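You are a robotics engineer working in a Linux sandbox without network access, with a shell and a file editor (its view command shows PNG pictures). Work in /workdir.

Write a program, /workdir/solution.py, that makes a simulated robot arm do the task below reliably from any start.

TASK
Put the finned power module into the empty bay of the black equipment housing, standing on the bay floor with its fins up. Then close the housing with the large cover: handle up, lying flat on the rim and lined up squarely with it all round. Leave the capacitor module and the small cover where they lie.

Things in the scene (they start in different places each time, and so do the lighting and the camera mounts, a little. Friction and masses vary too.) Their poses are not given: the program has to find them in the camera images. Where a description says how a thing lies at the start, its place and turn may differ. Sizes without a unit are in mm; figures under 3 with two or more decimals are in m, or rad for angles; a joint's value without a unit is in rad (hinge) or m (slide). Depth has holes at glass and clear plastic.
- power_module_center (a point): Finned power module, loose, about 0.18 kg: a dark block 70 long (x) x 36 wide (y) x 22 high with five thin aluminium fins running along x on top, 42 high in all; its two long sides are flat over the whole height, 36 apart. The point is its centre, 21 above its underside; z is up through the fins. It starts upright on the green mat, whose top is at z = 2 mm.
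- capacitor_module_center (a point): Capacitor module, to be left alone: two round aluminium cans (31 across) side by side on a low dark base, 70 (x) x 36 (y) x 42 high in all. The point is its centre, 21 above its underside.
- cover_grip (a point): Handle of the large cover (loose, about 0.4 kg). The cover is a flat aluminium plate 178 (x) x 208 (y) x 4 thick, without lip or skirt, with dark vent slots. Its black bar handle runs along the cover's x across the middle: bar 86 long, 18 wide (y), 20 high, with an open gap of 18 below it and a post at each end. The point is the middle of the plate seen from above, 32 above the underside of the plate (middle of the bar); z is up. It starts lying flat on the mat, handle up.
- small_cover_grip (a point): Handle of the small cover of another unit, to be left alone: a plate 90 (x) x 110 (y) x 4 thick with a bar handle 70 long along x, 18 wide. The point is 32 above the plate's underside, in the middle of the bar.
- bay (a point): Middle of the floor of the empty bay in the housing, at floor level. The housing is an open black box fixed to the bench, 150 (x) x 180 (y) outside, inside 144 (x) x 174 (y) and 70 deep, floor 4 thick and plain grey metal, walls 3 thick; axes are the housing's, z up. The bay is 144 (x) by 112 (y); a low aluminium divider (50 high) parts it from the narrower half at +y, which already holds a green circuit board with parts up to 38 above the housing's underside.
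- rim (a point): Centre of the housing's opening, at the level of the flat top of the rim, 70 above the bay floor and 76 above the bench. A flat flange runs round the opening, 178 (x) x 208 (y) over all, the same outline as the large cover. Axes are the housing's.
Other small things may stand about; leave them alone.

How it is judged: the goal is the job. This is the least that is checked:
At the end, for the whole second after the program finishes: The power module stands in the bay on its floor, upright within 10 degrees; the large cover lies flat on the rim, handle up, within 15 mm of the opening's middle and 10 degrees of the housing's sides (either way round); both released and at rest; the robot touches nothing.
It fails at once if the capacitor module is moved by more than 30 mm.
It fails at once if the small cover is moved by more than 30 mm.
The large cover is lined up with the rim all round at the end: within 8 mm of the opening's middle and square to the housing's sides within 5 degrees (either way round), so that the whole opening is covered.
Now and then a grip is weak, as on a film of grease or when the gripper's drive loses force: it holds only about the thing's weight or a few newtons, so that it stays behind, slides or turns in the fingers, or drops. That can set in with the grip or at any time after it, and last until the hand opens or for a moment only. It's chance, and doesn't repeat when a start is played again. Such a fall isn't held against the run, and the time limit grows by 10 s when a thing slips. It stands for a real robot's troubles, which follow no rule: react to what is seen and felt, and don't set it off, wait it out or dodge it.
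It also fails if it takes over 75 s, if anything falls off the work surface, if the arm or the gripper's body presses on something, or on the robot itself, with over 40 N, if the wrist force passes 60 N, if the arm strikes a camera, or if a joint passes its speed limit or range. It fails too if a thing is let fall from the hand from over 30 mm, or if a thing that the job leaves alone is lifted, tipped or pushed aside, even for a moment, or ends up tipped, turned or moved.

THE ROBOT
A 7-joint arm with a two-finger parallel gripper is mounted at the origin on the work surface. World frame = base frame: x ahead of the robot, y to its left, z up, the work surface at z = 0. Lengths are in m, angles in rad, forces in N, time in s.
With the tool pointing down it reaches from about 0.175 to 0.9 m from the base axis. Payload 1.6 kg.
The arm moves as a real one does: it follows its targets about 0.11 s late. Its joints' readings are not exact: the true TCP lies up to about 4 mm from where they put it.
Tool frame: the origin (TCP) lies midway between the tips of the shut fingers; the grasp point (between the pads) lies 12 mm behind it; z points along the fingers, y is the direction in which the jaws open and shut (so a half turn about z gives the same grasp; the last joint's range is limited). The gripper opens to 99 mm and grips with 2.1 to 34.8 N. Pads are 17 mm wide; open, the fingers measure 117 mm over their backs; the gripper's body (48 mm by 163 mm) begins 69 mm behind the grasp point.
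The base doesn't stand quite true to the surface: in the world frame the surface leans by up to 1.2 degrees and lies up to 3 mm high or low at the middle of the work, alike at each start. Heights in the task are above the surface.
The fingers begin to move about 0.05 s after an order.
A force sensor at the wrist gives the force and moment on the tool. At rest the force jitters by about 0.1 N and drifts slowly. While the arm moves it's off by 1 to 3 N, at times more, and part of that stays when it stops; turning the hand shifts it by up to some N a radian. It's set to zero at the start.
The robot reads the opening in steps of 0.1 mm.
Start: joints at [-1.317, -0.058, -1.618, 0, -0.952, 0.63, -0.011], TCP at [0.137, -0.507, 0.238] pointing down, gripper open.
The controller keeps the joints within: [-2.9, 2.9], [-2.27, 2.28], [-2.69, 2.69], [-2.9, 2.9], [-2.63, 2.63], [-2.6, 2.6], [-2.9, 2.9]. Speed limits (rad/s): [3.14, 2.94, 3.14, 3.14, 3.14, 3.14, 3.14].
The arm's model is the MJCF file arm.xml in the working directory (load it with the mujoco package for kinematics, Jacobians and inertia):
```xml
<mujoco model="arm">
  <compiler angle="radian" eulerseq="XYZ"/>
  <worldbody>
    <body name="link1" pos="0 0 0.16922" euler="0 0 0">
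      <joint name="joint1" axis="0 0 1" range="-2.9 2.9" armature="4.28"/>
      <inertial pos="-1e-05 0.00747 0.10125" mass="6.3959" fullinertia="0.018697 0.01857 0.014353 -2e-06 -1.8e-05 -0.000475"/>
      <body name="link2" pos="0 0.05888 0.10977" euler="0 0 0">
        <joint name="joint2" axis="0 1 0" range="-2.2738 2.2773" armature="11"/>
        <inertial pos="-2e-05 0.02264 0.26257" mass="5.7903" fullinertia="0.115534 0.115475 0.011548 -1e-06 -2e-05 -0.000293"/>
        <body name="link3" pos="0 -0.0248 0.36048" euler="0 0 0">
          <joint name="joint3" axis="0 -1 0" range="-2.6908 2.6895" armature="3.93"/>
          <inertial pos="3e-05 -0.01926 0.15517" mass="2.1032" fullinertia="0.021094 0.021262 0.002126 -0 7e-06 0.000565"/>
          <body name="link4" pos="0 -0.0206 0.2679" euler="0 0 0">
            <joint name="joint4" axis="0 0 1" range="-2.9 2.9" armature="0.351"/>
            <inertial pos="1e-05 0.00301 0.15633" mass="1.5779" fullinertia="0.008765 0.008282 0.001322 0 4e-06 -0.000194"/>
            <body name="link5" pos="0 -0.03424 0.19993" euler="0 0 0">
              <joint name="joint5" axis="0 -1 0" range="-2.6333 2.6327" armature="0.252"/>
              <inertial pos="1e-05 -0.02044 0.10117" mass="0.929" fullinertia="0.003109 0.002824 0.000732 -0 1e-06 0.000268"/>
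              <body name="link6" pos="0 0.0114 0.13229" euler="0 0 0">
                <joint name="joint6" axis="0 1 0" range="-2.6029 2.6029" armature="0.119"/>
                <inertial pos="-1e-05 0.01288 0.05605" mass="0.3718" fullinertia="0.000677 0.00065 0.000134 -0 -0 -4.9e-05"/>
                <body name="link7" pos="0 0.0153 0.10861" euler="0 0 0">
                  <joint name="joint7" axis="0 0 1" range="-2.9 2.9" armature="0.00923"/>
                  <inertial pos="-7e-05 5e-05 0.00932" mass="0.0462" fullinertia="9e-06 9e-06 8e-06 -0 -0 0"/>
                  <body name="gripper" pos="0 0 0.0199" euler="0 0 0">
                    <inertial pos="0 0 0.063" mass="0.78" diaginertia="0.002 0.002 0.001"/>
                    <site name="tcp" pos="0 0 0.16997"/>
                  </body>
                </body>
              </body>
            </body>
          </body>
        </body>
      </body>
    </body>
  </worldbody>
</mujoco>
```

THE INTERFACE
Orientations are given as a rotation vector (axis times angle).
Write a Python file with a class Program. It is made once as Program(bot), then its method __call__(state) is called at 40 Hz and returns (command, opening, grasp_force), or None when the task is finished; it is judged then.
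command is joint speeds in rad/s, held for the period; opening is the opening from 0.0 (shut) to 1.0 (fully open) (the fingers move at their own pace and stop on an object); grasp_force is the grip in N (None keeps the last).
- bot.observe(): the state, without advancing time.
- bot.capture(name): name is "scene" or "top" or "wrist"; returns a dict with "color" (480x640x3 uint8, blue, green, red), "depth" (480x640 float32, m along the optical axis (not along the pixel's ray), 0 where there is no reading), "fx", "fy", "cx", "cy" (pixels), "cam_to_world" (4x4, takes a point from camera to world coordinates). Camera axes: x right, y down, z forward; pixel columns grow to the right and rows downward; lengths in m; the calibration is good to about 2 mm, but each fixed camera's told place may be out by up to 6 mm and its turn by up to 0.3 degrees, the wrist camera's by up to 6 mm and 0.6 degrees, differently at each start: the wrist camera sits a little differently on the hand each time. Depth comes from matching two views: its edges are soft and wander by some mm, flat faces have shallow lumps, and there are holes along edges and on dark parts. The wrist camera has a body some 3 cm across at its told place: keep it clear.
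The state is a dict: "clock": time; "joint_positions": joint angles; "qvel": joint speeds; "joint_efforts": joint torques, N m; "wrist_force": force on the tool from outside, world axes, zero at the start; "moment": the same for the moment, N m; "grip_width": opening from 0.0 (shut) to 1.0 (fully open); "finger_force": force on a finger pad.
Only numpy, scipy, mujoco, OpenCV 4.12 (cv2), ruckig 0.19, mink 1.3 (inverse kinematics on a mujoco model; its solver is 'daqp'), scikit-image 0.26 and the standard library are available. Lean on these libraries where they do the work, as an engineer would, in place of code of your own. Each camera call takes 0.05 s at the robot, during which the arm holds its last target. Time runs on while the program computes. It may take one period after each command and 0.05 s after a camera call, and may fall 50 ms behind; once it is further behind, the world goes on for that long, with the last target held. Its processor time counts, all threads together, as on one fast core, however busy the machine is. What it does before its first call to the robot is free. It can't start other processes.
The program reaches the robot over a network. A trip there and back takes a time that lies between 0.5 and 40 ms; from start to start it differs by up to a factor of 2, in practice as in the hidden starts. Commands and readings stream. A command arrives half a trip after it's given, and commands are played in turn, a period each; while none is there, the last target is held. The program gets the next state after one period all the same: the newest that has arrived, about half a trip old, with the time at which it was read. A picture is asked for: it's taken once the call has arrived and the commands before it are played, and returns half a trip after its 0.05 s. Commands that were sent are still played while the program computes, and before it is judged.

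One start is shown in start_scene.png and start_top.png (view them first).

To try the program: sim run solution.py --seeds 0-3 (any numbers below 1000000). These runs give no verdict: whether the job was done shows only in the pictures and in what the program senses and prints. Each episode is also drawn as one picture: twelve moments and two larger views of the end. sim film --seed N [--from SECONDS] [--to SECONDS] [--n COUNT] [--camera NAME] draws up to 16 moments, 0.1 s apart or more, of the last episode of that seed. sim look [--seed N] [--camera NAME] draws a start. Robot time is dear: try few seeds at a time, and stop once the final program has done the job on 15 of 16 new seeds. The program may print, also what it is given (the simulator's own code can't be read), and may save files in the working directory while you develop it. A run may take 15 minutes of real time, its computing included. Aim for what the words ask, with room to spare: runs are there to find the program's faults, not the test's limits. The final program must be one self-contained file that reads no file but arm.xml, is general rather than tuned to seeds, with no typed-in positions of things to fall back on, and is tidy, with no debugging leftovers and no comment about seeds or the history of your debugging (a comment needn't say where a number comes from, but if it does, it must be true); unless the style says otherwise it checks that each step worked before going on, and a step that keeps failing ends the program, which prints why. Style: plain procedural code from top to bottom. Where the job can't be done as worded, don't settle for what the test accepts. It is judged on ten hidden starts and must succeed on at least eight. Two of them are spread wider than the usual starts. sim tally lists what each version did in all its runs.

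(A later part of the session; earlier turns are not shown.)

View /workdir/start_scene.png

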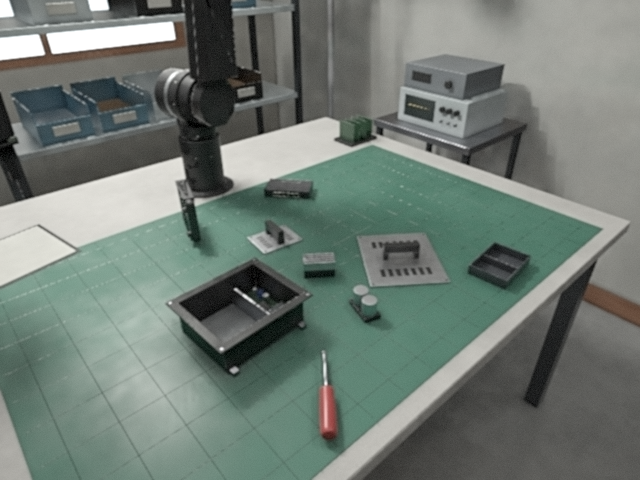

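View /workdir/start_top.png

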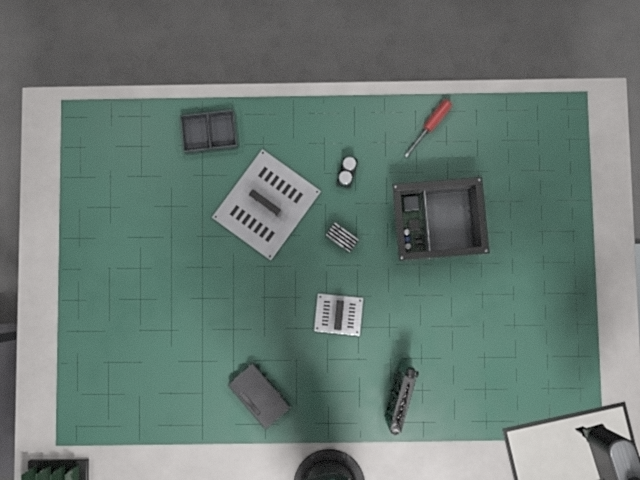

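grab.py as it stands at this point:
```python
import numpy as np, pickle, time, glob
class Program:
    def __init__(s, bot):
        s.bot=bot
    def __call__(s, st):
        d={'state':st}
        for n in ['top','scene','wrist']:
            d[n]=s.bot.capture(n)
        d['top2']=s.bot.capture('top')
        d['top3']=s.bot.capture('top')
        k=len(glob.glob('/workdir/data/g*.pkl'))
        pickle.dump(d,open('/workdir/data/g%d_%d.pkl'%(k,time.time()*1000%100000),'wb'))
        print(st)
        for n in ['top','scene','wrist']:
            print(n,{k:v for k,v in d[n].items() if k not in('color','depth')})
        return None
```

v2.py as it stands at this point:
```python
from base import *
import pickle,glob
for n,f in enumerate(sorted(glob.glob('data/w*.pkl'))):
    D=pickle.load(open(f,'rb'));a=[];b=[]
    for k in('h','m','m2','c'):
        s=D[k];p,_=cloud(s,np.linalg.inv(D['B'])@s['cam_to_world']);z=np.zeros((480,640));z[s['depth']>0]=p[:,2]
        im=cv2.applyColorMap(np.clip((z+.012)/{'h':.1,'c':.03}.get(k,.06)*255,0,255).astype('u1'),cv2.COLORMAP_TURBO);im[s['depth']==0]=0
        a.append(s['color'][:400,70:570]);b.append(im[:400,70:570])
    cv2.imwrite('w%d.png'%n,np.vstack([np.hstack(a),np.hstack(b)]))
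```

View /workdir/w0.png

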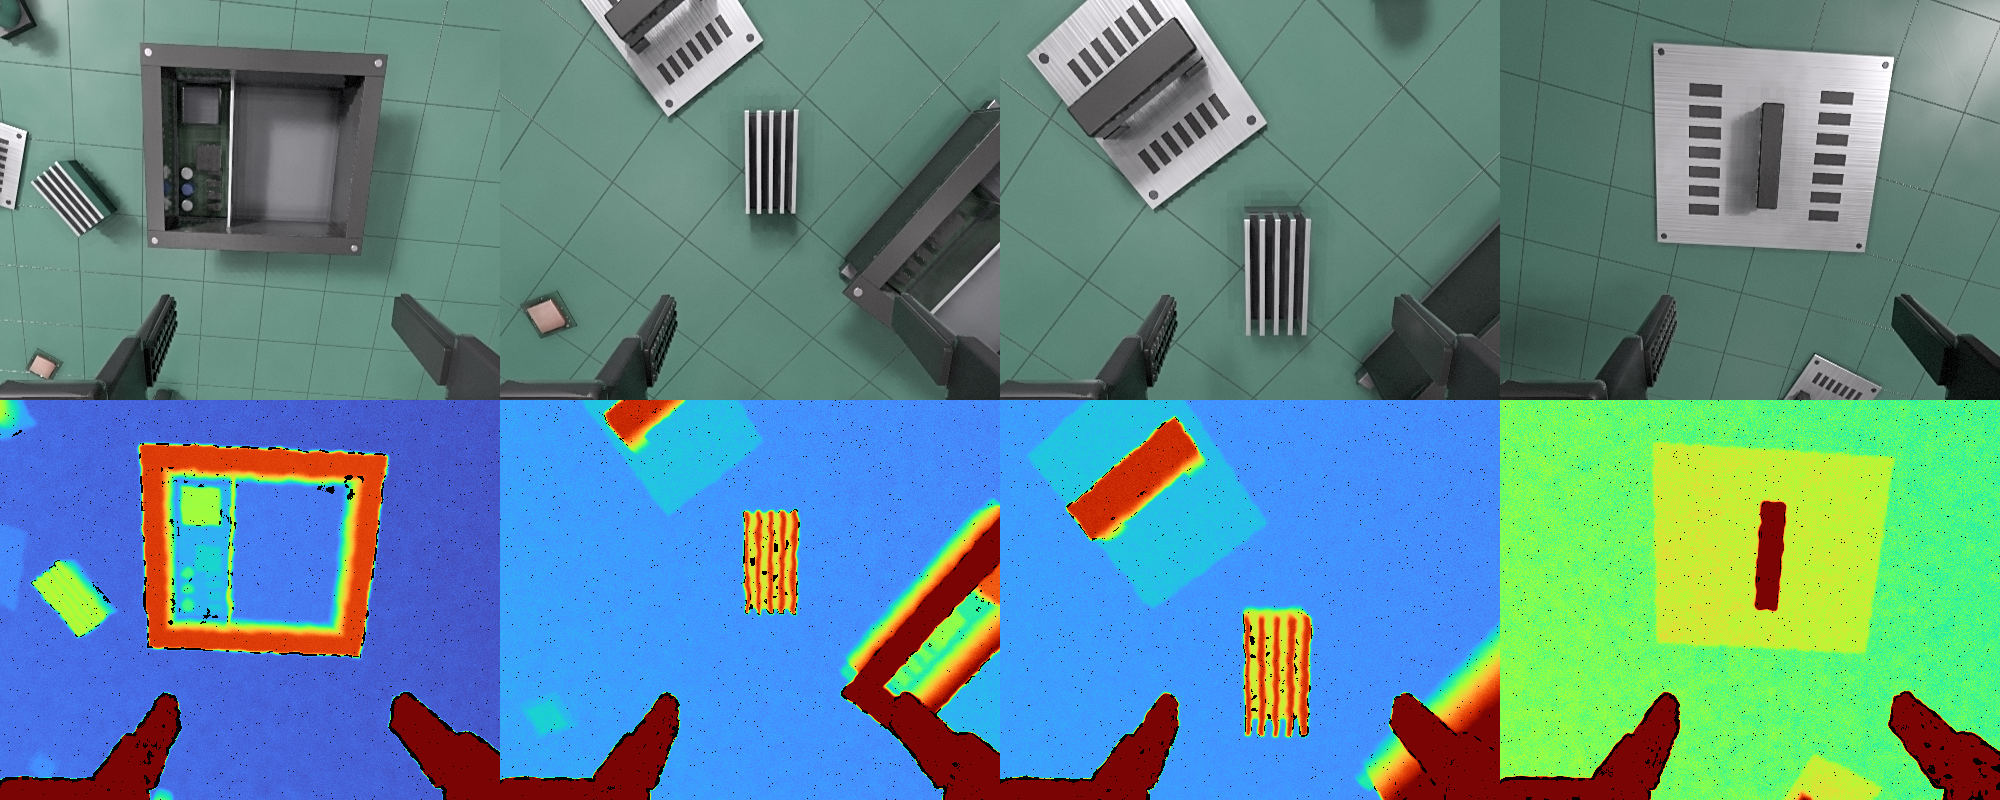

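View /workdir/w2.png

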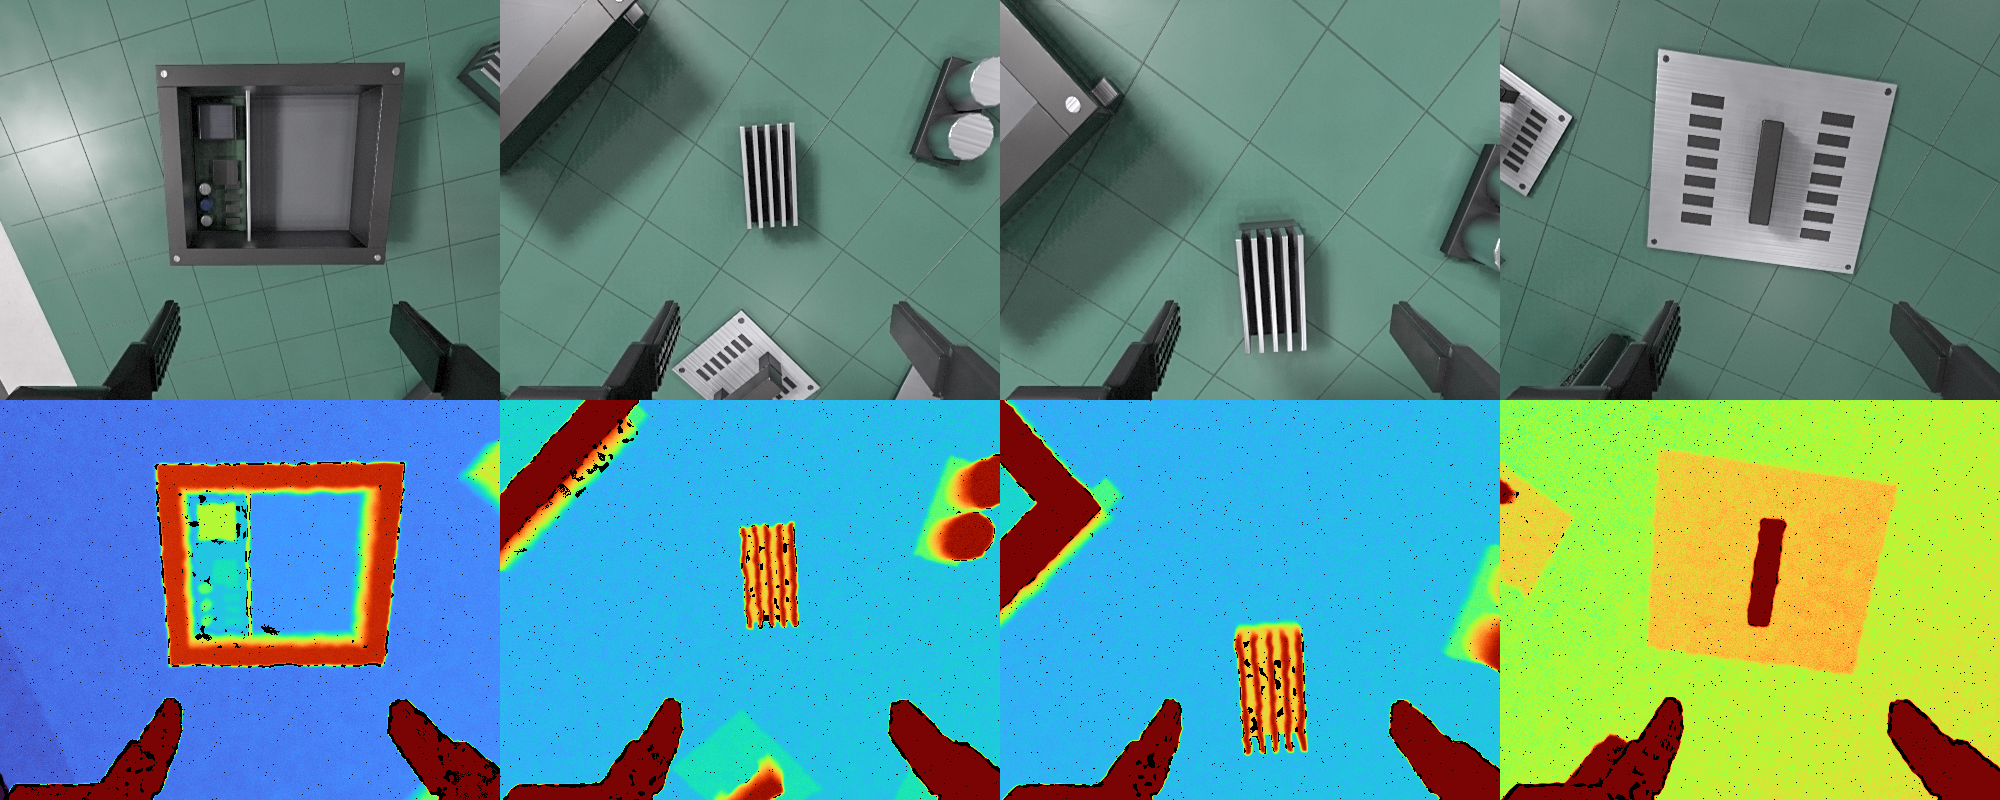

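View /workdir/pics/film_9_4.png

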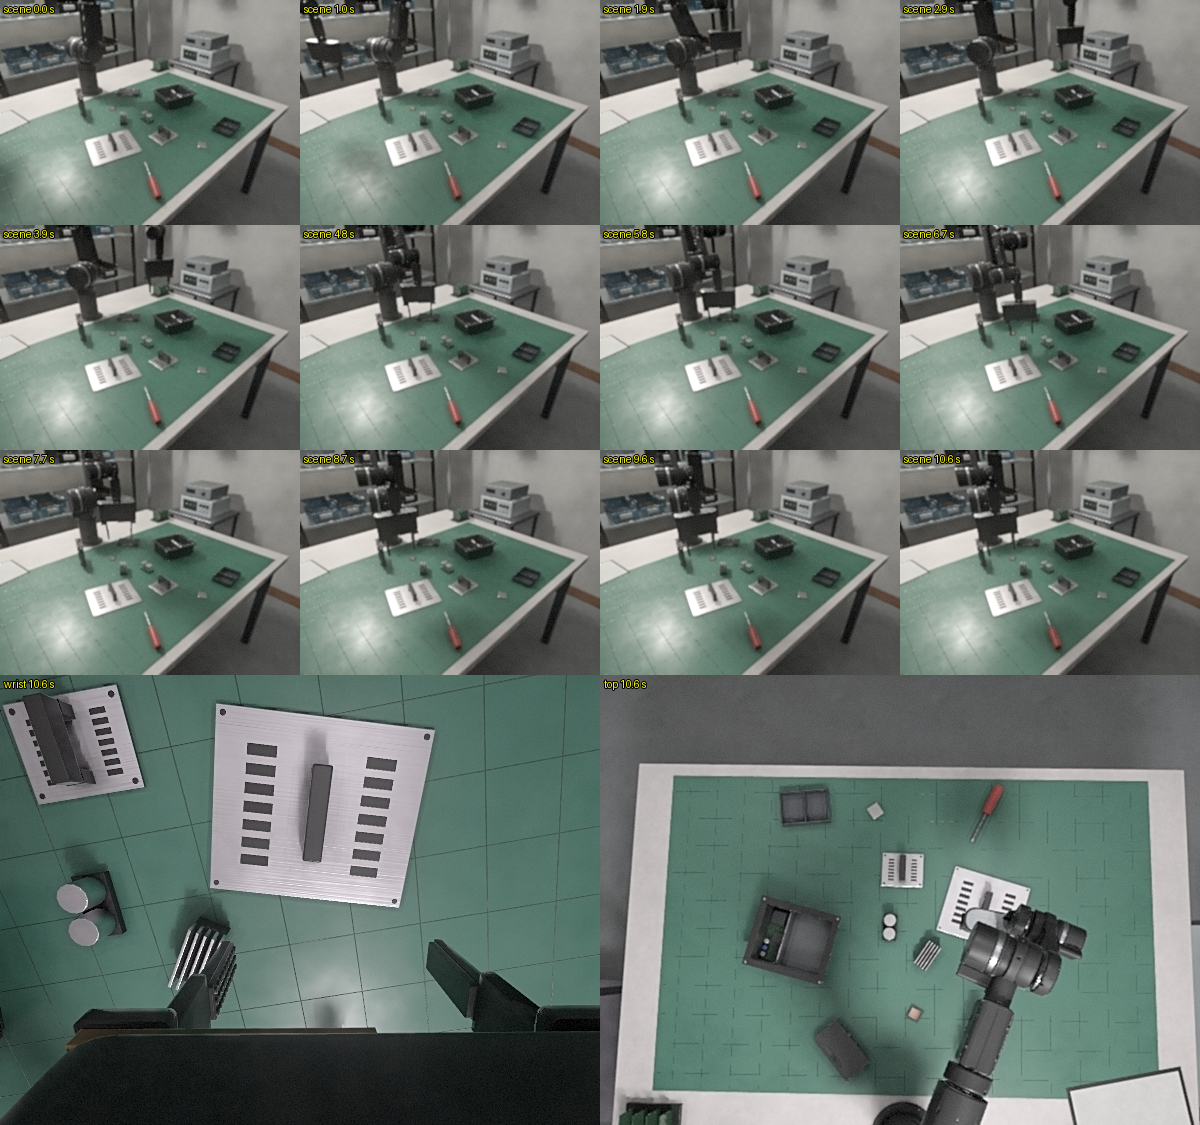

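```bash
cd /workdir; cat > solution.py <<'E'
"""Put the finned power module into the housing's bay, then close the housing with the large cover.

The top camera gives a rough map of the bench; the wrist camera measures each thing before it is
handled and again afterwards. Positions are in the bench frame (z along the mat's normal). A hand
pose is (x, y, z, heading, pitch, roll) of the TCP; the heading points towards the wrist camera.
Everything that takes time is a generator that yields one robot command per period.
"""
from types import SimpleNamespace

import cv2
import mink
import mujoco
import numpy as np
import ruckig
from numpy.linalg import inv, norm
from scipy import ndimage, optimize
from scipy.spatial.transform import Rotation

# The robot
DT = 0.025
DOWN = np.diag([-1.0, 1.0, -1.0])  # tool axes at heading 0
FULL_OPENING = 0.099
PAD_WIDTH = 0.017
TIP_REACH = 0.012  # from the grasp point to the fingertips
GRIP_FORCE = 32.0
BUMP_FORCE = 12.0
MAX_TWIST = 2.3  # of the heading against the direction from the base, for the last joint's range

# The things
MODULE = np.array([0.070, 0.036, 0.042])
FIN_PITCH = 0.0084
OUTLINE = np.array([0.178, 0.208])  # of both the large cover and the rim
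OPENING = np.array([0.144, 0.174])
BAY = np.array([0.144, 0.112])
BAY_Y = (BAY[1] - OPENING[1]) / 2
BAY_DEPTH = 0.070
DIVIDER_HEIGHT = 0.050
RIM_HEIGHT = 0.074  # above the mat
PLATE = 0.004
BAR = np.array([0.086, 0.018])
BAR_TOP = 0.038  # above the plate's top face

# The job
MAP_CELL = 0.004
FINGER_GAP = 0.010  # on each side of a thing, before gripping and after letting go
CARRY_GAP = 0.030  # under a carried thing
TOUCH_SPEED = 0.015
MODULE_TRIES = 6
COVER_TRIES = 5


class Setback(Exception):
    """A step went wrong; looking again and repeating it may help."""


class Failure(Exception):
    """The job can't be finished."""


# ---------------------------------------------------------------- geometry

def frame(position=(0, 0, 0), rotation=np.eye(3)):
    T = np.eye(4)
    T[:3, :3], T[:3, 3] = rotation, position
    return T


def turn(axis, angle):
    return frame(rotation=Rotation.from_euler(axis, angle).as_matrix())


def level_frame(position, yaw):
    return frame(position) @ turn("z", yaw)


def apply(T, points):
    return points @ T[:3, :3].T + T[:3, 3]


def wrap(angle, period=2 * np.pi):
    return (angle + period / 2) % period - period / 2


def yaw_of(T):
    return np.arctan2(T[1, 0], T[0, 0])


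def tilt_of(T):
    return np.arccos(np.clip(T[2, 2], -1, 1))


def levelled(T):
    """The frame without its tilt, if that is small enough to be measuring error."""
    return level_frame(T[:3, 3], yaw_of(T)) if tilt_of(T) < np.radians(4) else T


def within(points, size):
    return np.all(np.abs(points[..., :2]) < np.asarray(size)[:2] / 2, axis=-1)


def lattice(half_x, half_y, cell):
    """A grid of points on the plane z = 0, centred on the origin."""
    nx, ny = round(half_x / cell), round(half_y / cell)
    x, y = np.mgrid[-nx:nx + 1, -ny:ny + 1] * cell
    return np.stack([x, y, np.zeros_like(x)], axis=-1)


def tool_frame(pose):
    return frame(pose[:3], Rotation.from_euler("ZYX", pose[3:]).as_matrix() @ DOWN)


def hand_pose(T):
    pose = np.r_[T[:3, 3], Rotation.from_matrix(T[:3, :3] @ DOWN).as_euler("ZYX")]
    bearing = np.arctan2(pose[1], pose[0])
    pose[3] = bearing + wrap(pose[3] - bearing)
    return pose


def twist(T):
    return abs(hand_pose(T)[3] - np.arctan2(T[1, 3], T[0, 3]))


def either_way(T, heading=None):
    """Tool frame T or its half turn: nearest to the heading if given, else the less twisted."""
    both = sorted([T, T @ turn("z", np.pi)], key=twist)
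    if heading is None or twist(both[1]) > MAX_TWIST:
        return both[0]
    return min(both, key=lambda option: abs(hand_pose(option)[3] - heading))


def raised(pose, height):
    return pose + np.array([0, 0, height, 0, 0, 0])


# ---------------------------------------------------------------- image tools

def make_view(shot, camera):
    """A picture with its pixels as points, given the camera's frame."""
    v, u = np.indices(shot["depth"].shape)
    rays = np.stack([(u - shot["cx"]) / shot["fx"], (v - shot["cy"]) / shot["fy"], np.ones(u.shape)], -1)
    color = shot["color"].astype(np.float32)
    return SimpleNamespace(shot=shot, camera=camera, color=color, valid=shot["depth"] > 0,
                           points=apply(camera, rays * shot["depth"][..., None]),
                           grey=color.mean(axis=2), green=color[..., 1] > 1.15 * color[..., 2])


def sample(view, image, T, grid):
    """The image's values at a grid of points given in frame T; 0 outside the picture."""
    p, shot = apply(inv(view.camera) @ T, grid), view.shot
    u = p[..., 0] / p[..., 2] * shot["fx"] + shot["cx"]
    v = p[..., 1] / p[..., 2] * shot["fy"] + shot["cy"]
    return cv2.remap(image.astype(np.float32), u.astype(np.float32), v.astype(np.float32), cv2.INTER_LINEAR)


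def raster(grid, points, values):
    """Mean of the values in each cell of a level grid; empty cells borrow from their neighbours."""
    shape, cell = grid.shape[:2], grid[1, 0, 0] - grid[0, 0, 0]
    ij = np.rint((points[:, :2] - grid[0, 0, :2]) / cell).astype(int)
    inside = np.all((ij >= 0) & (ij < shape), axis=1)
    index = np.ravel_multi_index(ij[inside].T, shape)
    count, total = (np.bincount(index, weights, shape[0] * shape[1]).reshape(shape).astype(np.float32)
                    for weights in (None, values[inside]))
    borrowed = cv2.blur(total, (5, 5)) / np.maximum(cv2.blur(count, (5, 5)), 1e-3)
    return np.where(count > 0, total / np.maximum(count, 1), borrowed)


def fit_plane(points, band):
    """A frame on the plane that holds the most points, near their middle."""
    if len(points) < 100:
        raise Setback("too few depth readings where a flat face was expected")
    rng = np.random.default_rng(0)
    points = points[rng.choice(len(points), min(len(points), 4000), replace=False)]
    A, z = np.c_[points[:, :2], np.ones(len(points))], points[:, 2]
    triples = rng.integers(len(points), size=(200, 3))
    guesses = (np.linalg.pinv(A[triples]) @ z[triples][..., None])[..., 0]
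    plane = guesses[np.argmax((np.abs(guesses @ A.T - z) < band).sum(axis=1))]
    for _ in range(4):
        near = np.abs(A @ plane - z) < band
        plane = np.linalg.lstsq(A[near], z[near], rcond=None)[0]
    tilt = Rotation.align_vectors([[-plane[0], -plane[1], 1]], [[0, 0, 1]])[0]
    return frame(points[near].mean(axis=0), tilt.as_matrix())


def match(grid, layers, yaws=np.radians(np.arange(0, 180, 5)), count=1):
    """Slide and turn patterns over images on a grid; return the best (score, frame) pairs.

    Each layer is (image, pattern); a pattern gives the cells that should be high and low.
    """
    cell = grid[1, 0, 0] - grid[0, 0, 0]
    patch = lattice(0.165, 0.165, cell)
    scores = np.zeros((len(yaws), *grid.shape[:2]), np.float32)
    for score, yaw in zip(scores, yaws):
        for image, pattern in layers:
            high, low = pattern(apply(turn("z", -yaw), patch))
            kernel = (high / high.sum() - low / low.sum()).astype(np.float32)
            score += cv2.filter2D(image.astype(np.float32), -1, kernel, borderType=cv2.BORDER_CONSTANT)
    best, found = scores.max(axis=0), []
    for _ in range(count):
        i, j = np.unravel_index(best.argmax(), best.shape)
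        found.append((best[i, j], level_frame(grid[i, j], yaws[scores[:, i, j].argmax()])))
        best[norm(grid - grid[i, j], axis=-1) < 0.03] = -np.inf
    return found


def rim_pattern(p):
    outside = within(p, OUTLINE + 0.04) & ~within(p, OUTLINE + 0.01)
    return within(p, OUTLINE) & ~within(p, OPENING), outside | within(p, OPENING - 0.014)


def plate_pattern(p):
    inside = within(p, OUTLINE)
    return inside & ~within(p, OUTLINE - 0.05), within(p, OUTLINE + 0.04) & ~inside


def handle_pattern(p):
    return within(p, BAR), within(p, OPENING) & ~within(p, BAR + 0.016)


def module_pattern(p):
    return within(p, MODULE), within(p, MODULE + 0.024) & ~within(p, MODULE + 0.006)


def fin_contrast(view, face):
    """How strongly a face shows stripes at the fins' pitch, running roughly along its x."""
    grid = lattice(0.025, 0.016, 0.001)
    patch = sample(view, view.grey, face, grid)
    window = np.outer(*map(np.hanning, patch.shape))
    ripple = (patch / max(patch.mean(), 1.0) - 1) * window / window.sum()
    across = [apply(turn("z", angle), grid)[..., 1] for angle in np.radians(np.arange(-15, 16, 5))]
    return max(2 * abs(np.sum(ripple * np.exp(2j * np.pi * y / FIN_PITCH))) for y in across)


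def fit_outline(view, image, usable, T, reach):
    """Shift and turn frame T in its plane so that the OUTLINE lies on the image's edges."""
    strip = lattice(reach + 0.002, 0.005, 0.0005)
    rows, offsets = [], []
    for side in range(4):
        outward = turn("z", side * np.pi / 2)
        for along in np.linspace(-0.4, 0.4, 12) * OUTLINE[1 - side % 2]:
            station = T @ outward @ frame([OUTLINE[side % 2] / 2, along, 0])
            if sample(view, usable, station, strip).min() < 0.5:
                continue
            profile = np.atleast_3d(sample(view, image, station, strip)).mean(axis=1)
            slope = norm(ndimage.gaussian_filter1d(profile, 1.5, axis=0, order=1), axis=1)
            if slope.max() > 1e-3:
                rows.append([outward[0, 0], outward[1, 0], -along / 0.1, 1.0])
                offsets.append(strip[slope.argmax(), 0, 0])
    rows = np.array(rows).reshape(-1, 4)
    if len(rows) < 12 or np.linalg.matrix_rank(rows, tol=0.5) < 4:
        raise Setback("too little of the outline is in view")
    x, y, arc, _ = optimize.least_squares(lambda p: rows @ p - offsets, np.zeros(4),
                                          loss="soft_l1", f_scale=0.0003).x
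    return T @ level_frame([x, y, 0], arc / 0.1)


def find_outline(view, candidates, pattern, yaw=None):
    """The frame of the rim or of the cover's top face, from the pixels that may belong to it."""
    plane = fit_plane(view.points[view.valid & candidates], 0.0012)
    height = apply(inv(plane), view.points)[..., 2]
    on, below, above = (view.valid & test for test in (abs(height) < 0.002, height < -0.002, height > 0.006))
    grid = lattice(0.24, 0.24, 0.004)
    layers = [(sample(view, 0.5 * on - 0.5 * below, plane, grid), pattern)]
    [(score, T)] = match(grid, layers) if yaw is None else match(grid, layers, [yaw - yaw_of(plane)])
    if score < 0.35:
        raise Setback("nothing with the outline of the rim or the large cover is in view")
    T = fit_outline(view, on, ~above, plane @ T, 0.009)
    return fit_outline(view, view.color, ~above, T, 0.003)


# ---------------------------------------------------------------- finding the things

def survey(bot):
    """Map the bench with the top camera and find the three things roughly."""
    shot = bot.capture("top")
    view = make_view(shot, shot["cam_to_world"])
    mat = view.valid & view.green & (abs(view.points[..., 2]) < 0.05)
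    plane = fit_plane(view.points[mat], 0.007)
    bench = plane @ frame([*inv(plane)[:2, 3], 0])
    view = make_view(shot, inv(bench) @ shot["cam_to_world"])
    seen = view.valid & (view.points[..., 2] > -0.02) & (view.points[..., 2] < 0.22)
    grid = lattice(0.44, 0.72, MAP_CELL) + [0.54, 0, 0]
    heights = raster(grid, view.points[seen], view.points[seen, 2])
    green = raster(grid, view.points[seen], 1.0 * view.green[seen])
    low, high = (heights > 0.022) & (heights < 0.055), (heights > 0.055) & (heights < 0.09)

    [(rim_score, rim)] = match(grid, [(high, rim_pattern)])
    [(cover_score, cover)] = match(grid, [(low, handle_pattern), (1 - green, plate_pattern)])
    blocks = [T @ frame([0, 0, MODULE[2]]) for score, T in match(grid, [(low, module_pattern)], count=8)]
    module = max(blocks, key=lambda face: fin_contrast(view, face))
    for name, found in (("housing", rim_score > 0.4), ("large cover", cover_score > 1.0),
                        ("power module", fin_contrast(view, module) > 0.1)):
        if not found:
            raise Setback(f"the top camera doesn't show the {name}")

    vacated = within(apply(inv(module), grid), MODULE + 0.02)
    heights[vacated], green[vacated] = 0, 1
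    return SimpleNamespace(bench=bench, grid=grid, heights=ndimage.median_filter(heights, 3),
                           free=ndimage.median_filter(green, 3) > 0.5, mat=0.0, module=module,
                           rim=rim @ frame([0, 0, RIM_HEIGHT]), cover=cover @ frame([0, 0, PLATE]))


def calibrate_mount(shot, tool):
    """The wrist camera's frame in the tool's, shifted to put the open fingers where they are."""
    told = inv(tool) @ shot["cam_to_world"]
    view = make_view(shot, told)
    x, y, z = view.points[view.valid].T
    pads = (z > -0.034) & (z < -0.012) & (abs(x) < 0.025) & (abs(abs(y) - FULL_OPENING / 2) < 0.02)
    left, right = pads & (y > 0), pads & (y < 0)
    if min(left.sum(), right.sum()) < 50:
        raise Setback("the wrist camera doesn't show the fingers")
    front = np.percentile(x[pads], 15)
    middle = (np.percentile(y[left], 15) + np.percentile(y[right], 85)) / 2
    return frame([-PAD_WIDTH / 2 - front, -middle, 0]) @ told, told


def measure_housing(view, scene):
    """Measure the rim, with +y towards the circuit board, and bring the map in line with it."""
    p = apply(inv(scene.rim), view.points)
    rim = find_outline(view, within(p, OUTLINE + 0.04) & (abs(p[..., 2]) < 0.025), rim_pattern)
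    p = apply(inv(rim), view.points[view.valid])
    plus, minus = (p[within(p - [0, y, 0], [0.11, 0.055]), 2].mean() for y in (0.047, -0.047))
    if abs(plus - minus) < 0.003:
        raise Setback("can't tell the empty bay from the circuit board")
    if plus < minus:
        rim = rim @ turn("z", np.pi)

    scene.grid = scene.grid + [*(rim - scene.rim)[:2, 3], 0]
    scene.module[:3, 3] += (rim - scene.rim)[:3, 3]
    scene.cover[:3, 3] += (rim - scene.rim)[:3, 3]
    scene.rim, scene.mat = rim, rim[2, 3] - RIM_HEIGHT
    scene.bay = levelled(rim) @ frame([0, BAY_Y, -BAY_DEPTH])
    p = apply(inv(levelled(rim)), scene.grid)
    scene.heights += scene.mat
    scene.heights[within(p, OUTLINE)] = rim[2, 3]
    scene.heights[within(p, OPENING)] = scene.bay[2, 3] + DIVIDER_HEIGHT
    scene.heights[within(p - [0, BAY_Y, 0], BAY)] = scene.bay[2, 3]


def map_points(scene):
    """The tops of the things on the map."""
    return np.dstack([scene.grid[..., :2], scene.heights])[scene.heights > scene.mat + 0.015]


def measure_module(view, scene, near):
    """The module, as the thing that isn't on the map: its upper face, how it lies, what is by it.

    The face's frame has z up. If the fins aren't up, its x points to the side that should come
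    up next; size is the module's extent along the face's axes.
    """
    cell = 0.0015
    grid = lattice(0.18, 0.18, cell) + [near[0], near[1], 0]
    seen = view.points[view.valid]
    heights = ndimage.median_filter(raster(grid, seen, seen[:, 2] - scene.mat), 3) + scene.mat
    mapped = ndimage.map_coordinates(ndimage.maximum_filter(scene.heights, 3),
                                     np.moveaxis((grid - scene.grid[0, 0])[..., :2] / MAP_CELL, -1, 0), order=0)
    new = ndimage.binary_fill_holes(heights > mapped + 0.012)
    blobs, count = ndimage.label(ndimage.binary_opening(new, np.ones((7, 7))))
    if count == 0:
        raise Setback("the power module isn't in view")
    blob = blobs == 1 + np.bincount(blobs.ravel())[1:].argmax()

    tops = np.dstack([grid[..., :2], ndimage.grey_closing(np.where(blob, heights, scene.mat), 7)])
    plane = levelled(fit_plane(tops[ndimage.binary_erosion(blob, iterations=2)], 0.002))
    p = apply(inv(plane), tops[blob])
    corners = cv2.boxPoints(cv2.minAreaRect(p[abs(p[:, 2]) < 0.010, :2].astype(np.float32)))
    short, long = sorted([corners[1] - corners[0], corners[2] - corners[1]], key=norm)
    if not (0.026 < norm(short) < 0.052 and 0.034 < norm(long) < 0.082):
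        raise Setback("the thing in view hasn't the size of the power module")
    face = plane @ level_frame([*corners.mean(axis=0), 0], np.arctan2(long[1], long[0]))

    upright = norm(long) > 0.052 and fin_contrast(view, face) > 0.25
    size = MODULE
    if not upright:
        on_end = norm(long) <= 0.052
        face = face if on_end else face @ turn("z", np.pi / 2)
        halves = sample(view, view.grey, face, lattice(0.015, 0.015, 0.001))
        behind, ahead = halves[:12].mean(), halves[-12:].mean()
        if behind > ahead:
            face = face @ turn("z", np.pi)
        on_side = max(behind, ahead) > 1.3 * min(behind, ahead)
        size = MODULE[[2, 1, 0] if on_end else [2, 0, 1] if on_side else [1, 0, 2]]

    p, far = np.dstack([grid[..., :2], heights]), map_points(scene)
    others = p[(heights > scene.mat + 0.010) & ~ndimage.binary_dilation(blob, iterations=4)]
    obstacles = np.r_[others[::2], far[norm(far[:, :2] - face[:2, 3], axis=1) > 0.07]]
    return SimpleNamespace(face=face, upright=upright, size=size, obstacles=obstacles)


def measure_cover(view, scene, near):
    """The frame of the large cover's top face, lying free with its handle up."""
    close = norm(view.points[..., :2] - near[:2], axis=-1) < 0.18
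    cover = find_outline(view, close & ~view.green & (view.points[..., 2] > scene.mat), plate_pattern)
    p = apply(inv(cover), view.points[view.valid])
    bar = p[within(p, BAR + 0.004) & (abs(p[:, 2] - BAR_TOP) < 0.005)]
    if len(bar) < 100 or np.ptp(bar[:, 0]) < 0.05:
        raise Setback("the large cover's handle isn't where it should be")
    return cover


def measure_held_cover(view):
    """The frame of the held cover's top face in the tool frame."""
    view = make_view(view.shot, frame(rotation=DOWN) @ inv(view.tool) @ view.camera)
    p = view.points
    plate = within(p, [0.3, 0.2]) & (abs(p[..., 1]) > 0.04) & (p[..., 2] < 0.04) & (p[..., 2] > -0.07)
    return frame(rotation=DOWN) @ find_outline(view, plate, plate_pattern, yaw=0.0)


def held_surface(view):
    """Distance behind the fingertips of the held thing's top, just in front of the pads."""
    p = apply(inv(view.tool), view.points[view.valid])
    p = p[within(p + [0.018, 0, 0], [0.012, 0.012]) & (abs(p[:, 2]) < 0.065)]
    return -np.percentile(p[:, 2], 20) if len(p) > 20 else -np.inf


# ---------------------------------------------------------------- moving

def make_robot(bot):
    model = mujoco.MjModel.from_xml_path("arm.xml")
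    speed_limits = {f"joint{i}": 2.3 for i in range(1, 8)}
    return SimpleNamespace(
        bot=bot, state=None, opening=FULL_OPENING, held=None, arm=mink.Configuration(model),
        reach=mink.FrameTask("tcp", "site", position_cost=1.0, orientation_cost=0.5),
        posture=mink.PostureTask(model, cost=0.003, gain=0.02),
        limits=[mink.ConfigurationLimit(model, min_distance_from_limits=0.05),
                mink.VelocityLimit(model, speed_limits)])


def step(robot):
    """Command one period of motion towards robot.pose."""
    robot.reach.set_target(mink.SE3.from_matrix(robot.bench @ tool_frame(robot.pose)))
    speeds = mink.solve_ik(robot.arm, [robot.reach, robot.posture], DT, "daqp", 1e-6, limits=robot.limits)
    robot.arm.integrate_inplace(speeds, DT)
    robot.state = yield speeds, robot.opening / FULL_OPENING, GRIP_FORCE


def wait(robot, least, most=0.0, done=lambda: True):
    for period in range(round(max(least, most) / DT)):
        if period * DT >= least and done():
            return
        yield from step(robot)


def settle(robot):
    yield from wait(robot, 0.2, 0.8, lambda: abs(robot.state["qvel"]).max() < 0.02)


def grip_width(robot):
    return robot.state["grip_width"] * FULL_OPENING


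def lost_hold(robot):
    return robot.held is not None and grip_width(robot) < robot.held - 0.008


def glide(robot, goal, speed, acceleration, halt):
    """Move straight to the goal, braking early if halt() turns true. Returns whether it did."""
    start, change = robot.pose, goal - robot.pose
    length = max(norm(change[:3]), 0.3 * norm(change[3:]), 1e-6)
    planner, plan, now = ruckig.Ruckig(1, DT), ruckig.InputParameter(1), ruckig.OutputParameter(1)
    plan.current_position, plan.target_position = [0.0], [length]
    plan.max_velocity, plan.max_acceleration, plan.max_jerk = [speed], [acceleration], [8 * acceleration]
    halted, result = False, ruckig.Result.Working
    while result == ruckig.Result.Working:
        result = planner.update(plan, now)
        now.pass_to_input(plan)
        robot.pose = start + change * now.new_position[0] / length
        yield from step(robot)
        if not halted and halt():
            halted, plan.control_interface = True, ruckig.ControlInterface.Velocity
            plan.max_acceleration, plan.max_jerk = [2.5], [40.0]
    return halted


def move(robot, goal, speed=0.5):
    """Move through free space, watching the grip and the wrist force."""
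    before = robot.state["wrist_force"]
    acceleration = 1.5 if robot.held is None else 0.9

    def trouble():
        force = robot.state["wrist_force"]
        return lost_hold(robot) or (norm(force - before) > BUMP_FORCE and norm(force) > norm(before))

    if (yield from glide(robot, goal, speed, acceleration, trouble)):
        raise Setback("the load slipped out of the fingers" if lost_hold(robot) else "the hand met something")
    lag = inv(robot.arm.get_transform_frame_to_world("tcp", "site").as_matrix()) @ robot.bench @ tool_frame(goal)
    if norm(lag[:3, 3]) > 0.01:
        raise Setback("the arm can't reach the pose")


def clear_height(scene, start, end, radius):
    """Height of the tallest mapped thing within the radius of the line from start to end."""
    p, line = map_points(scene), (end - start)[:2]
    along = np.clip((p[:, :2] - start[:2]) @ line / max(line @ line, 1e-9), 0, 1)
    near = norm(p[:, :2] - start[:2] - along[:, None] * line, axis=1) < radius
    return p[near, 2].max(initial=scene.mat + MODULE[2])


def travel(robot, scene, goal, radius=0.09, hang=0.0, speed=0.5):
    """Go to the goal's place above everything on the way, ending at or above the goal.

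    The hand and its load fit within the radius and hang that far below the TCP.
    """
    safe = clear_height(scene, robot.pose, goal, radius) + hang + CARRY_GAP
    if robot.pose[2] < safe - 0.003:
        yield from move(robot, raised(robot.pose, safe - robot.pose[2]), speed)
    yield from move(robot, raised(goal, max(safe - goal[2], 0)), speed)


def look(robot):
    """A wrist picture, taken at rest, in the bench frame."""
    yield from settle(robot)
    shot = robot.bot.capture("wrist")
    tool = inv(robot.bench) @ shot["cam_to_world"] @ inv(robot.told_mount)
    view = make_view(shot, tool @ robot.mount)
    view.tool = tool
    if robot.held is None:
        hand = view.valid & (apply(inv(tool), view.points)[..., 2] < 0.008)
        view.valid &= cv2.dilate(hand.astype(np.uint8), np.ones((11, 11), np.uint8)) == 0
    return view


def look_at(robot, scene, thing, distance, heading=None):
    """Look down on a thing's frame, with the fingertips the given distance above it."""
    over = either_way(level_frame(thing[:3, 3], yaw_of(thing)) @ frame(rotation=DOWN), heading)
    robot.opening = FULL_OPENING
    yield from travel(robot, scene, hand_pose(over @ frame([0.055, -robot.mount[1, 3], -distance])))
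    return (yield from look(robot))


def hand_clearance(robot, tool, opening, obstacles):
    """Least distance of the hand from the obstacles as it comes straight down to the tool frame."""
    boxes = [(robot.mount[:3, 3], [0.02, 0.02, 0.02]), ([0, 0, -0.14], [0.024, 0.082, 0.064])]
    for side in (-1, 1):
        boxes += [([0, side * (opening / 2 + 0.0045), -0.022], [PAD_WIDTH / 2, 0.0045, 0.022]),
                  ([0, side * (opening / 2 + 0.009), -0.060], [0.014, 0.007, 0.016])]
    near = obstacles[norm(obstacles[:, :2] - tool[:2, 3], axis=1) < 0.25]
    p = apply(inv(tool), np.concatenate([near - [0, 0, lift] for lift in (0, 0.025, 0.05)]))
    return min(norm(np.maximum(abs(p - centre) - half, 0), axis=1).min(initial=1.0) for centre, half in boxes)


# ---------------------------------------------------------------- handling

def grasp(robot, scene, tool, width, gap):
    """Come down on a thing and grip it. Returns where its top is in the hand."""
    pose = hand_pose(tool)
    robot.opening = width + 2 * gap
    yield from travel(robot, scene, raised(pose, 0.06))
    yield from move(robot, raised(pose, 0.04), 0.25)
    yield from move(robot, pose, 0.07)
    yield from settle(robot)
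    robot.opening = 0.0
    yield from wait(robot, 0.3, 1.2, lambda: robot.state["finger_force"] > 0.8 * GRIP_FORCE)
    yield from wait(robot, 0.1)
    robot.held = grip_width(robot)
    if abs(robot.held - width) > 0.005 or robot.state["finger_force"] < 0.5 * GRIP_FORCE:
        yield from let_go(robot, max(width, robot.held))
        raise Setback("the grip didn't take")
    return held_surface((yield from look(robot)))


def let_go(robot, width):
    robot.held, robot.opening = None, min(width + 1.6 * FINGER_GAP, FULL_OPENING)
    yield from wait(robot, 0.3, 1.0, lambda: grip_width(robot) > robot.opening - 0.002)


def set_down(robot, pose, margin, force):
    """Lower the load to the pose, the last stretch by feel, and let go once it rests."""
    yield from move(robot, raised(pose, min(margin, robot.pose[2] - pose[2])), 0.15)
    yield from settle(robot)
    free = robot.state["wrist_force"][2]

    def resting():
        return robot.state["wrist_force"][2] - free > force or lost_hold(robot)

    if (yield from glide(robot, raised(pose, -0.007), TOUCH_SPEED, 0.5, resting)):
        yield from glide(robot, raised(robot.pose, 0.1 * TOUCH_SPEED), 0.05, 1.0, lambda: False)
    yield from let_go(robot, robot.held)


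def lift(robot, height, top):
    """Lift the load until the TCP is at the height and check that it has stayed put in the hand."""
    yield from move(robot, raised(robot.pose, height - robot.pose[2]), 0.2)
    slid = top - held_surface((yield from look(robot)))
    if abs(slid) > 0.005 or robot.state["finger_force"] < 0.5 * GRIP_FORCE:
        raise Setback("the load is slipping in the fingers")


def recover(robot, scene, origin, radius, hang):
    """After a setback, free the hand; a load still in it goes back to where it was picked up."""
    try:
        if robot.held is not None and not lost_hold(robot):
            yield from travel(robot, scene, raised(origin, 0.04), radius, hang, 0.3)
            yield from set_down(robot, origin, 0.04, 4.0)
    except Setback as why:
        if not lost_hold(robot):
            raise Failure(f"can't put the load down: {why}")
    if robot.held is not None:
        yield from let_go(robot, robot.held)


def withdraw(robot, height):
    yield from move(robot, raised(robot.pose, max(height - robot.pose[2], 0.0)), 0.3)


def under_hand(robot, height):
    """Where a thing that has just left the hand is expected."""
    return level_frame([*robot.pose[:2], height], robot.pose[3])


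# ---------------------------------------------------------------- the power module

def module_grasps(module):
    """Ways to grip the module, best first, as (tool frame, width, finger gap, rolls it over)."""
    face, size = module.face, module.size
    if not module.upright:
        slanted = face @ frame([-0.001, 0, 0.004 - size[2] / 2]) @ turn("y", np.pi / 4)
        for gap in (FINGER_GAP, 0.006):
            yield either_way(slanted @ frame([0, 0, -TIP_REACH], DOWN)), size[1], gap, True
    for axis in np.argsort(size[:2])[::1]:
        depth = min(size[2] - (0.012 if size[axis] < 0.05 else 0.008), 0.035)
        slack = size[1 - axis] / 2 - PAD_WIDTH
        for gap in (FINGER_GAP, 0.007, 0.004):
            for shift in (0, 0.5, -0.5, 1, -1):
                tool = face @ turn("z", (1 - axis) * np.pi / 2) @ frame([shift * slack, 0, -depth], DOWN)
                yield either_way(tool), size[axis], gap, False


def choose_grasp(robot, module):
    rated = []
    for tool, width, gap, rolls in module_grasps(module):
        room = hand_clearance(robot, tool, width + 2 * gap, module.obstacles)
        if room > 0.006:
            return tool, width, gap, rolls
        rated.append((min(room, gap - 0.002), (tool, width, gap, rolls)))
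    room, best = max(rated, key=lambda option: option[0])
    if room < 0.001:
        raise Setback("there is no room for the fingers beside the power module")
    return best


def free_place(robot, scene, centre, height, in_hand, opening):
    """A tool frame that stands the module on bare mat near its centre, with room for the hand."""
    room = ndimage.distance_transform_edt(scene.free) * MAP_CELL
    reach = norm(scene.grid, axis=-1)
    spots = scene.grid[::6, ::6][((room > 0.075) & (reach > 0.38) & (reach < 0.72))[::6, ::6]]
    obstacles = map_points(scene)
    for x, y, _ in spots[np.argsort(norm(spots[:, :2] - centre[:2], axis=1))][:30]:
        tools = [level_frame([x, y, scene.mat + height], yaw) @ inv(in_hand)
                 for yaw in np.arange(0, 2 * np.pi, np.pi / 4)]
        for tool in sorted(tools, key=twist)[:3]:
            if hand_clearance(robot, tool, opening, obstacles) > 0.02:
                return tool
    raise Setback("there is no free place to turn the power module over")


def module_destination(robot, scene, module, tool, width, rolls):
    """The module's frame in the hand and the tool frame that puts it where it goes next."""
    centre = module.face @ frame([0, 0, -module.size[2] / 2])
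    in_hand = inv(tool) @ centre @ turn("y", np.pi / 2 if rolls else 0.0)
    if not module.upright:
        height = module.size[0 if rolls else 2] / 2
        return in_hand, free_place(robot, scene, centre[:3, 3], height, in_hand, width + 2 * FINGER_GAP)
    standing = scene.bay @ frame([0, 0, MODULE[2] / 2])
    tools = [standing @ turn("z", yaw) @ inv(in_hand) for yaw in (0, np.pi)]
    return in_hand, min(tools, key=lambda T: (twist(T) > MAX_TWIST, abs(hand_pose(T)[3] - hand_pose(tool)[3])))


def stands_in_bay(scene, module):
    face = inv(scene.bay) @ module.face
    return (module.upright and within(face[:3, 3], BAY - 0.025) and tilt_of(face) < np.radians(6)
            and abs(face[2, 3] - MODULE[2]) < 0.008)


def install_module(robot, scene):
    expected, distance, hang = scene.module, 0.10, 0.025
    for _ in range(MODULE_TRIES):
        origin = None
        try:
            view = yield from look_at(robot, scene, expected, distance, robot.pose[3])
            module = measure_module(view, scene, expected[:3, 3])
            if norm((module.face - expected)[:2, 3]) > 0.03 or distance > 0.10:
                expected = module.face
                module = measure_module((yield from look_at(robot, scene, expected, 0.10)), scene, expected[:3, 3])
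            if stands_in_bay(scene, module):
                return
            tool, width, gap, rolls = choose_grasp(robot, module)
            in_hand, place = module_destination(robot, scene, module, tool, width, rolls)
            origin, goal = hand_pose(tool), hand_pose(place)
            top = yield from grasp(robot, scene, tool, width, gap)
            height = max(clear_height(scene, origin, goal, 0.09) + hang + CARRY_GAP, origin[2] + 0.04)
            yield from lift(robot, height, top)
            yield from move(robot, raised(goal, height - goal[2]), 0.3)
            yield from set_down(robot, goal, 0.025, 4.0)
            expected, distance = place @ in_hand @ frame([0, 0, MODULE[2] / 2]), 0.10
        except Setback as why:
            print(f"{robot.state['clock']:.1f} s, power module: {why}")
            yield from recover(robot, scene, origin, 0.09, hang)
            if origin is not None:
                expected = under_hand(robot, scene.mat + MODULE[2])
            distance = min(distance + 0.12, 0.30)
        yield from withdraw(robot, scene.mat + 0.14)
    raise Failure(f"the power module isn't standing in the bay after {MODULE_TRIES} tries")


# ---------------------------------------------------------------- the large cover

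def cover_errors(scene, cover):
    """How far the cover is from lying on the rim: sideways, in height, in turn and in tilt."""
    T = inv(scene.rim) @ cover
    return np.array([norm(T[:2, 3]), abs(T[2, 3] - PLATE), abs(wrap(yaw_of(T), np.pi)), tilt_of(T)])


def close_housing(robot, scene):
    radius, hang = norm(OUTLINE) / 2 + 0.015, 0.016
    over_rim = either_way(scene.rim @ frame(rotation=DOWN))
    heading = hand_pose(over_rim)[3]
    seat = over_rim @ frame([0, 0, -PLATE], DOWN)
    expected, distance = scene.cover, 0.18
    for _ in range(COVER_TRIES):
        origin = None
        try:
            view = yield from look_at(robot, scene, expected, distance, heading)
            cover = measure_cover(view, scene, expected[:3, 3])
            if norm((cover - expected)[:2, 3]) > 0.03 or distance > 0.18:
                expected = cover
                cover = measure_cover((yield from look_at(robot, scene, cover, 0.18, heading)), scene, cover[:3, 3])
            errors = cover_errors(scene, cover)
            if np.all(errors < [0.004, 0.003, np.radians(2), np.radians(2)]):
                return errors
            tool = either_way(levelled(cover) @ frame([0, 0, hang - PLATE], DOWN), heading)
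            origin, goal = hand_pose(tool), hand_pose(over_rim @ frame([0, 0, -hang]))
            top = yield from grasp(robot, scene, tool, BAR[1], 1.2 * FINGER_GAP)
            droop = radius * np.sin(tilt_of(levelled(cover)))
            height = max(clear_height(scene, origin, goal, radius) + hang + CARRY_GAP + droop, origin[2] + 0.025)
            yield from lift(robot, height, top)
            yield from move(robot, raised(goal, height - goal[2]), 0.35)
            goal = hand_pose(seat @ inv(measure_held_cover((yield from look(robot)))))
            yield from move(robot, raised(goal, 0.018), 0.1)
            yield from set_down(robot, goal, 0.018, 6.0)
            expected, distance = scene.rim, 0.18
        except Setback as why:
            print(f"{robot.state['clock']:.1f} s, large cover: {why}")
            yield from recover(robot, scene, origin, radius, hang)
            if origin is not None:
                expected = under_hand(robot, scene.mat + RIM_HEIGHT / 2)
            distance = min(distance + 0.08, 0.34)
        yield from withdraw(robot, scene.mat + 0.20)
    raise Failure(f"the large cover isn't lined up on the rim after {COVER_TRIES} tries")


# ---------------------------------------------------------------- the job

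def get_bearings(robot):
    """Map the bench, calibrate the wrist camera and measure the housing."""
    robot.arm.update(robot.state["joint_positions"])
    robot.posture.set_target_from_configuration(robot.arm)
    tool = robot.arm.get_transform_frame_to_world("tcp", "site").as_matrix()
    scene = None
    for _ in range(3):
        try:
            if scene is None:
                robot.mount, robot.told_mount = calibrate_mount(robot.bot.capture("wrist"), tool)
                scene = survey(robot.bot)
                robot.bench, robot.pose = scene.bench, hand_pose(inv(scene.bench) @ tool)
            measure_housing((yield from look_at(robot, scene, scene.rim, 0.18)), scene)
            return scene
        except Setback as why:
            print(f"{robot.state['clock']:.1f} s, survey: {why}")
    raise Failure("the things couldn't be found")


def job(robot):
    try:
        scene = yield from get_bearings(robot)
        yield from install_module(robot, scene)
        offset, _, skew, _ = yield from close_housing(robot, scene)
        print(f"Done: the module stands in the bay and the cover lies on the rim, "
              f"{1000 * offset:.1f} mm off centre and {np.degrees(skew):.1f} degrees off square.")
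    except (Failure, Setback) as why:
        print(f"Stopped: {why}.")


class Program:
    def __init__(self, bot):
        self.robot = make_robot(bot)
        self.commands = job(self.robot)

    def __call__(self, state):
        self.robot.state = state
        return next(self.commands, None)
E
sed -i 's/    robot.state = yield speeds, robot.opening/    yield speeds, robot.opening/' solution.py
cat > t3.py <<'E'
from solution import *
import pickle,glob,time
np.set_printoptions(precision=4,suppress=True,linewidth=150)
R=make_robot(None)
def fk(q):R.arm.update(q);return R.arm.get_transform_frame_to_world("tcp","site").as_matrix()
def sh(T):return np.r_[T[:3,3]*1000,np.degrees([wrap(yaw_of(T),np.pi),tilt_of(T)])].round(1)
for f in sorted(glob.glob('data/g*.pkl')):
    D=pickle.load(open(f,'rb'));m,t=calibrate_mount(D['wrist'],fk(D['state']['joint_positions']))
    s=survey(SimpleNamespace(capture=lambda n:D['top']));print((m-t)[:3,3]*1000,sh(s.module),sh(s.cover),sh(s.rim),sh(s.bench))
for f in sorted(glob.glob('data/w*.pkl')):
    D=pickle.load(open(f,'rb'));R.mount,R.told_mount=calibrate_mount(D['w0'],fk(D['q0']))
    t=time.process_time();s=survey(SimpleNamespace(capture=lambda n:D['top']));print('survey',time.process_time()-t);R.bench=s.bench
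    def V(k):
        R.bot=SimpleNamespace(capture=lambda n:D[k]);R.state={'qvel':np.zeros(7)};R.pose=hand_pose(fk(D[k+'q']))
        g=look(R)
        try:
            while 1:next(g)
        except StopIteration as e:return e.value
    print(sh(s.rim));v=V('h');t=time.process_time();measure_housing(v,s);print('rim',sh(s.rim),np.degrees(yaw_of(s.rim)),time.process_time()-t)
    print(sh(s.module))
    for k in('m','m2'):
        v=V(k);t=time.process_time();m=measure_module(v,s,s.module[:3,3]);print('mod',sh(m.face),m.upright,m.face[2,3]-s.mat,fin_contrast(v,m.face),time.process_time()-t)
        g=choose_grasp(R,m);print(g[1:],hand_clearance(R,g[0],g[1]+2*g[2],m.obstacles))
    print(sh(s.cover));v=V('c');t=time.process_time();c=measure_cover(v,s,s.cover[:3,3]);print('cov',sh(c),time.process_time()-t)
E
python t3.py
```

```text
[-2.318 -3.275  0.   ] [468.  56.  42. -70.   0.] [ 556. -240.    4.   20.    0.] [556. 356.  74.  15.   0.] [ 0.  -0.1  5.3  0.   1.1]
[-3.6396  2.5681  0.    ] [712. 100.  42. -50.   0.] [548. 272.   4. -55.   0.] [ 588. -288.   74.  -15.    0.] [ 0.  -0.2 11.8  0.   0.9]
[0.1104 0.8962 0.    ] [540. -88.  42.  40.   0.] [432. 288.   4. -80.   0.] [ 600. -280.   74.    5.    0.] [ 0.1 -0.1 12.7  0.   0.7]
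[-4.7654  1.5853  0.    ] [616.  88.  42.  40.   0.] [ 516. -248.    4.   20.    0.] [596. 332.  74. -15.   0.] [ 0.  -0.1  3.7  0.   0.9]
[3.4267 2.352  0.    ] [568.   4.  42.  55.   0.] [476. 320.   4. -75.   0.] [ 492. -192.   74.   -5.    0.] [ 0.  -0.1  6.1  0.   0.9]
[0.9    0.8483 0.    ] [452. -56.  42. -35.   0.] [ 576. -204.    4.  -15.    0.] [488. 292.  74. -15.   0.] [ 0.1 -0.1  9.3  0.   0.9]
survey 1.527591245
[ 600. -280.   74.    5.    0.]
Traceback (most recent call last):
  File "/workdir/t3.py", line 19, in <module>
    print(sh(s.rim));v=V('h');t=time.process_time();measure_housing(v,s);print('rim',sh(s.rim),np.degrees(yaw_of(s.rim)),time.process_time()-t)
                       ~^^^^^
  File "/workdir/t3.py", line 17, in V
    while 1:next(g)
            ~~~~^^^
  File "/workdir/solution.py", line 511, in look
    yield from settle(robot)
  File "/workdir/solution.py", line 444, in settle
    yield from wait(robot, 0.2, 0.8, lambda: abs(robot.state["qvel"]).max() < 0.02)
  File "/workdir/solution.py", line 440, in wait
    yield from step(robot)
  File "/workdir/solution.py", line 431, in step
    speeds = mink.solve_ik(robot.arm, [robot.reach, robot.posture], DT, "daqp", 1e-6, limits=robot.limits)
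mink.exceptions.TargetNotSet: No target set for PostureTask
```

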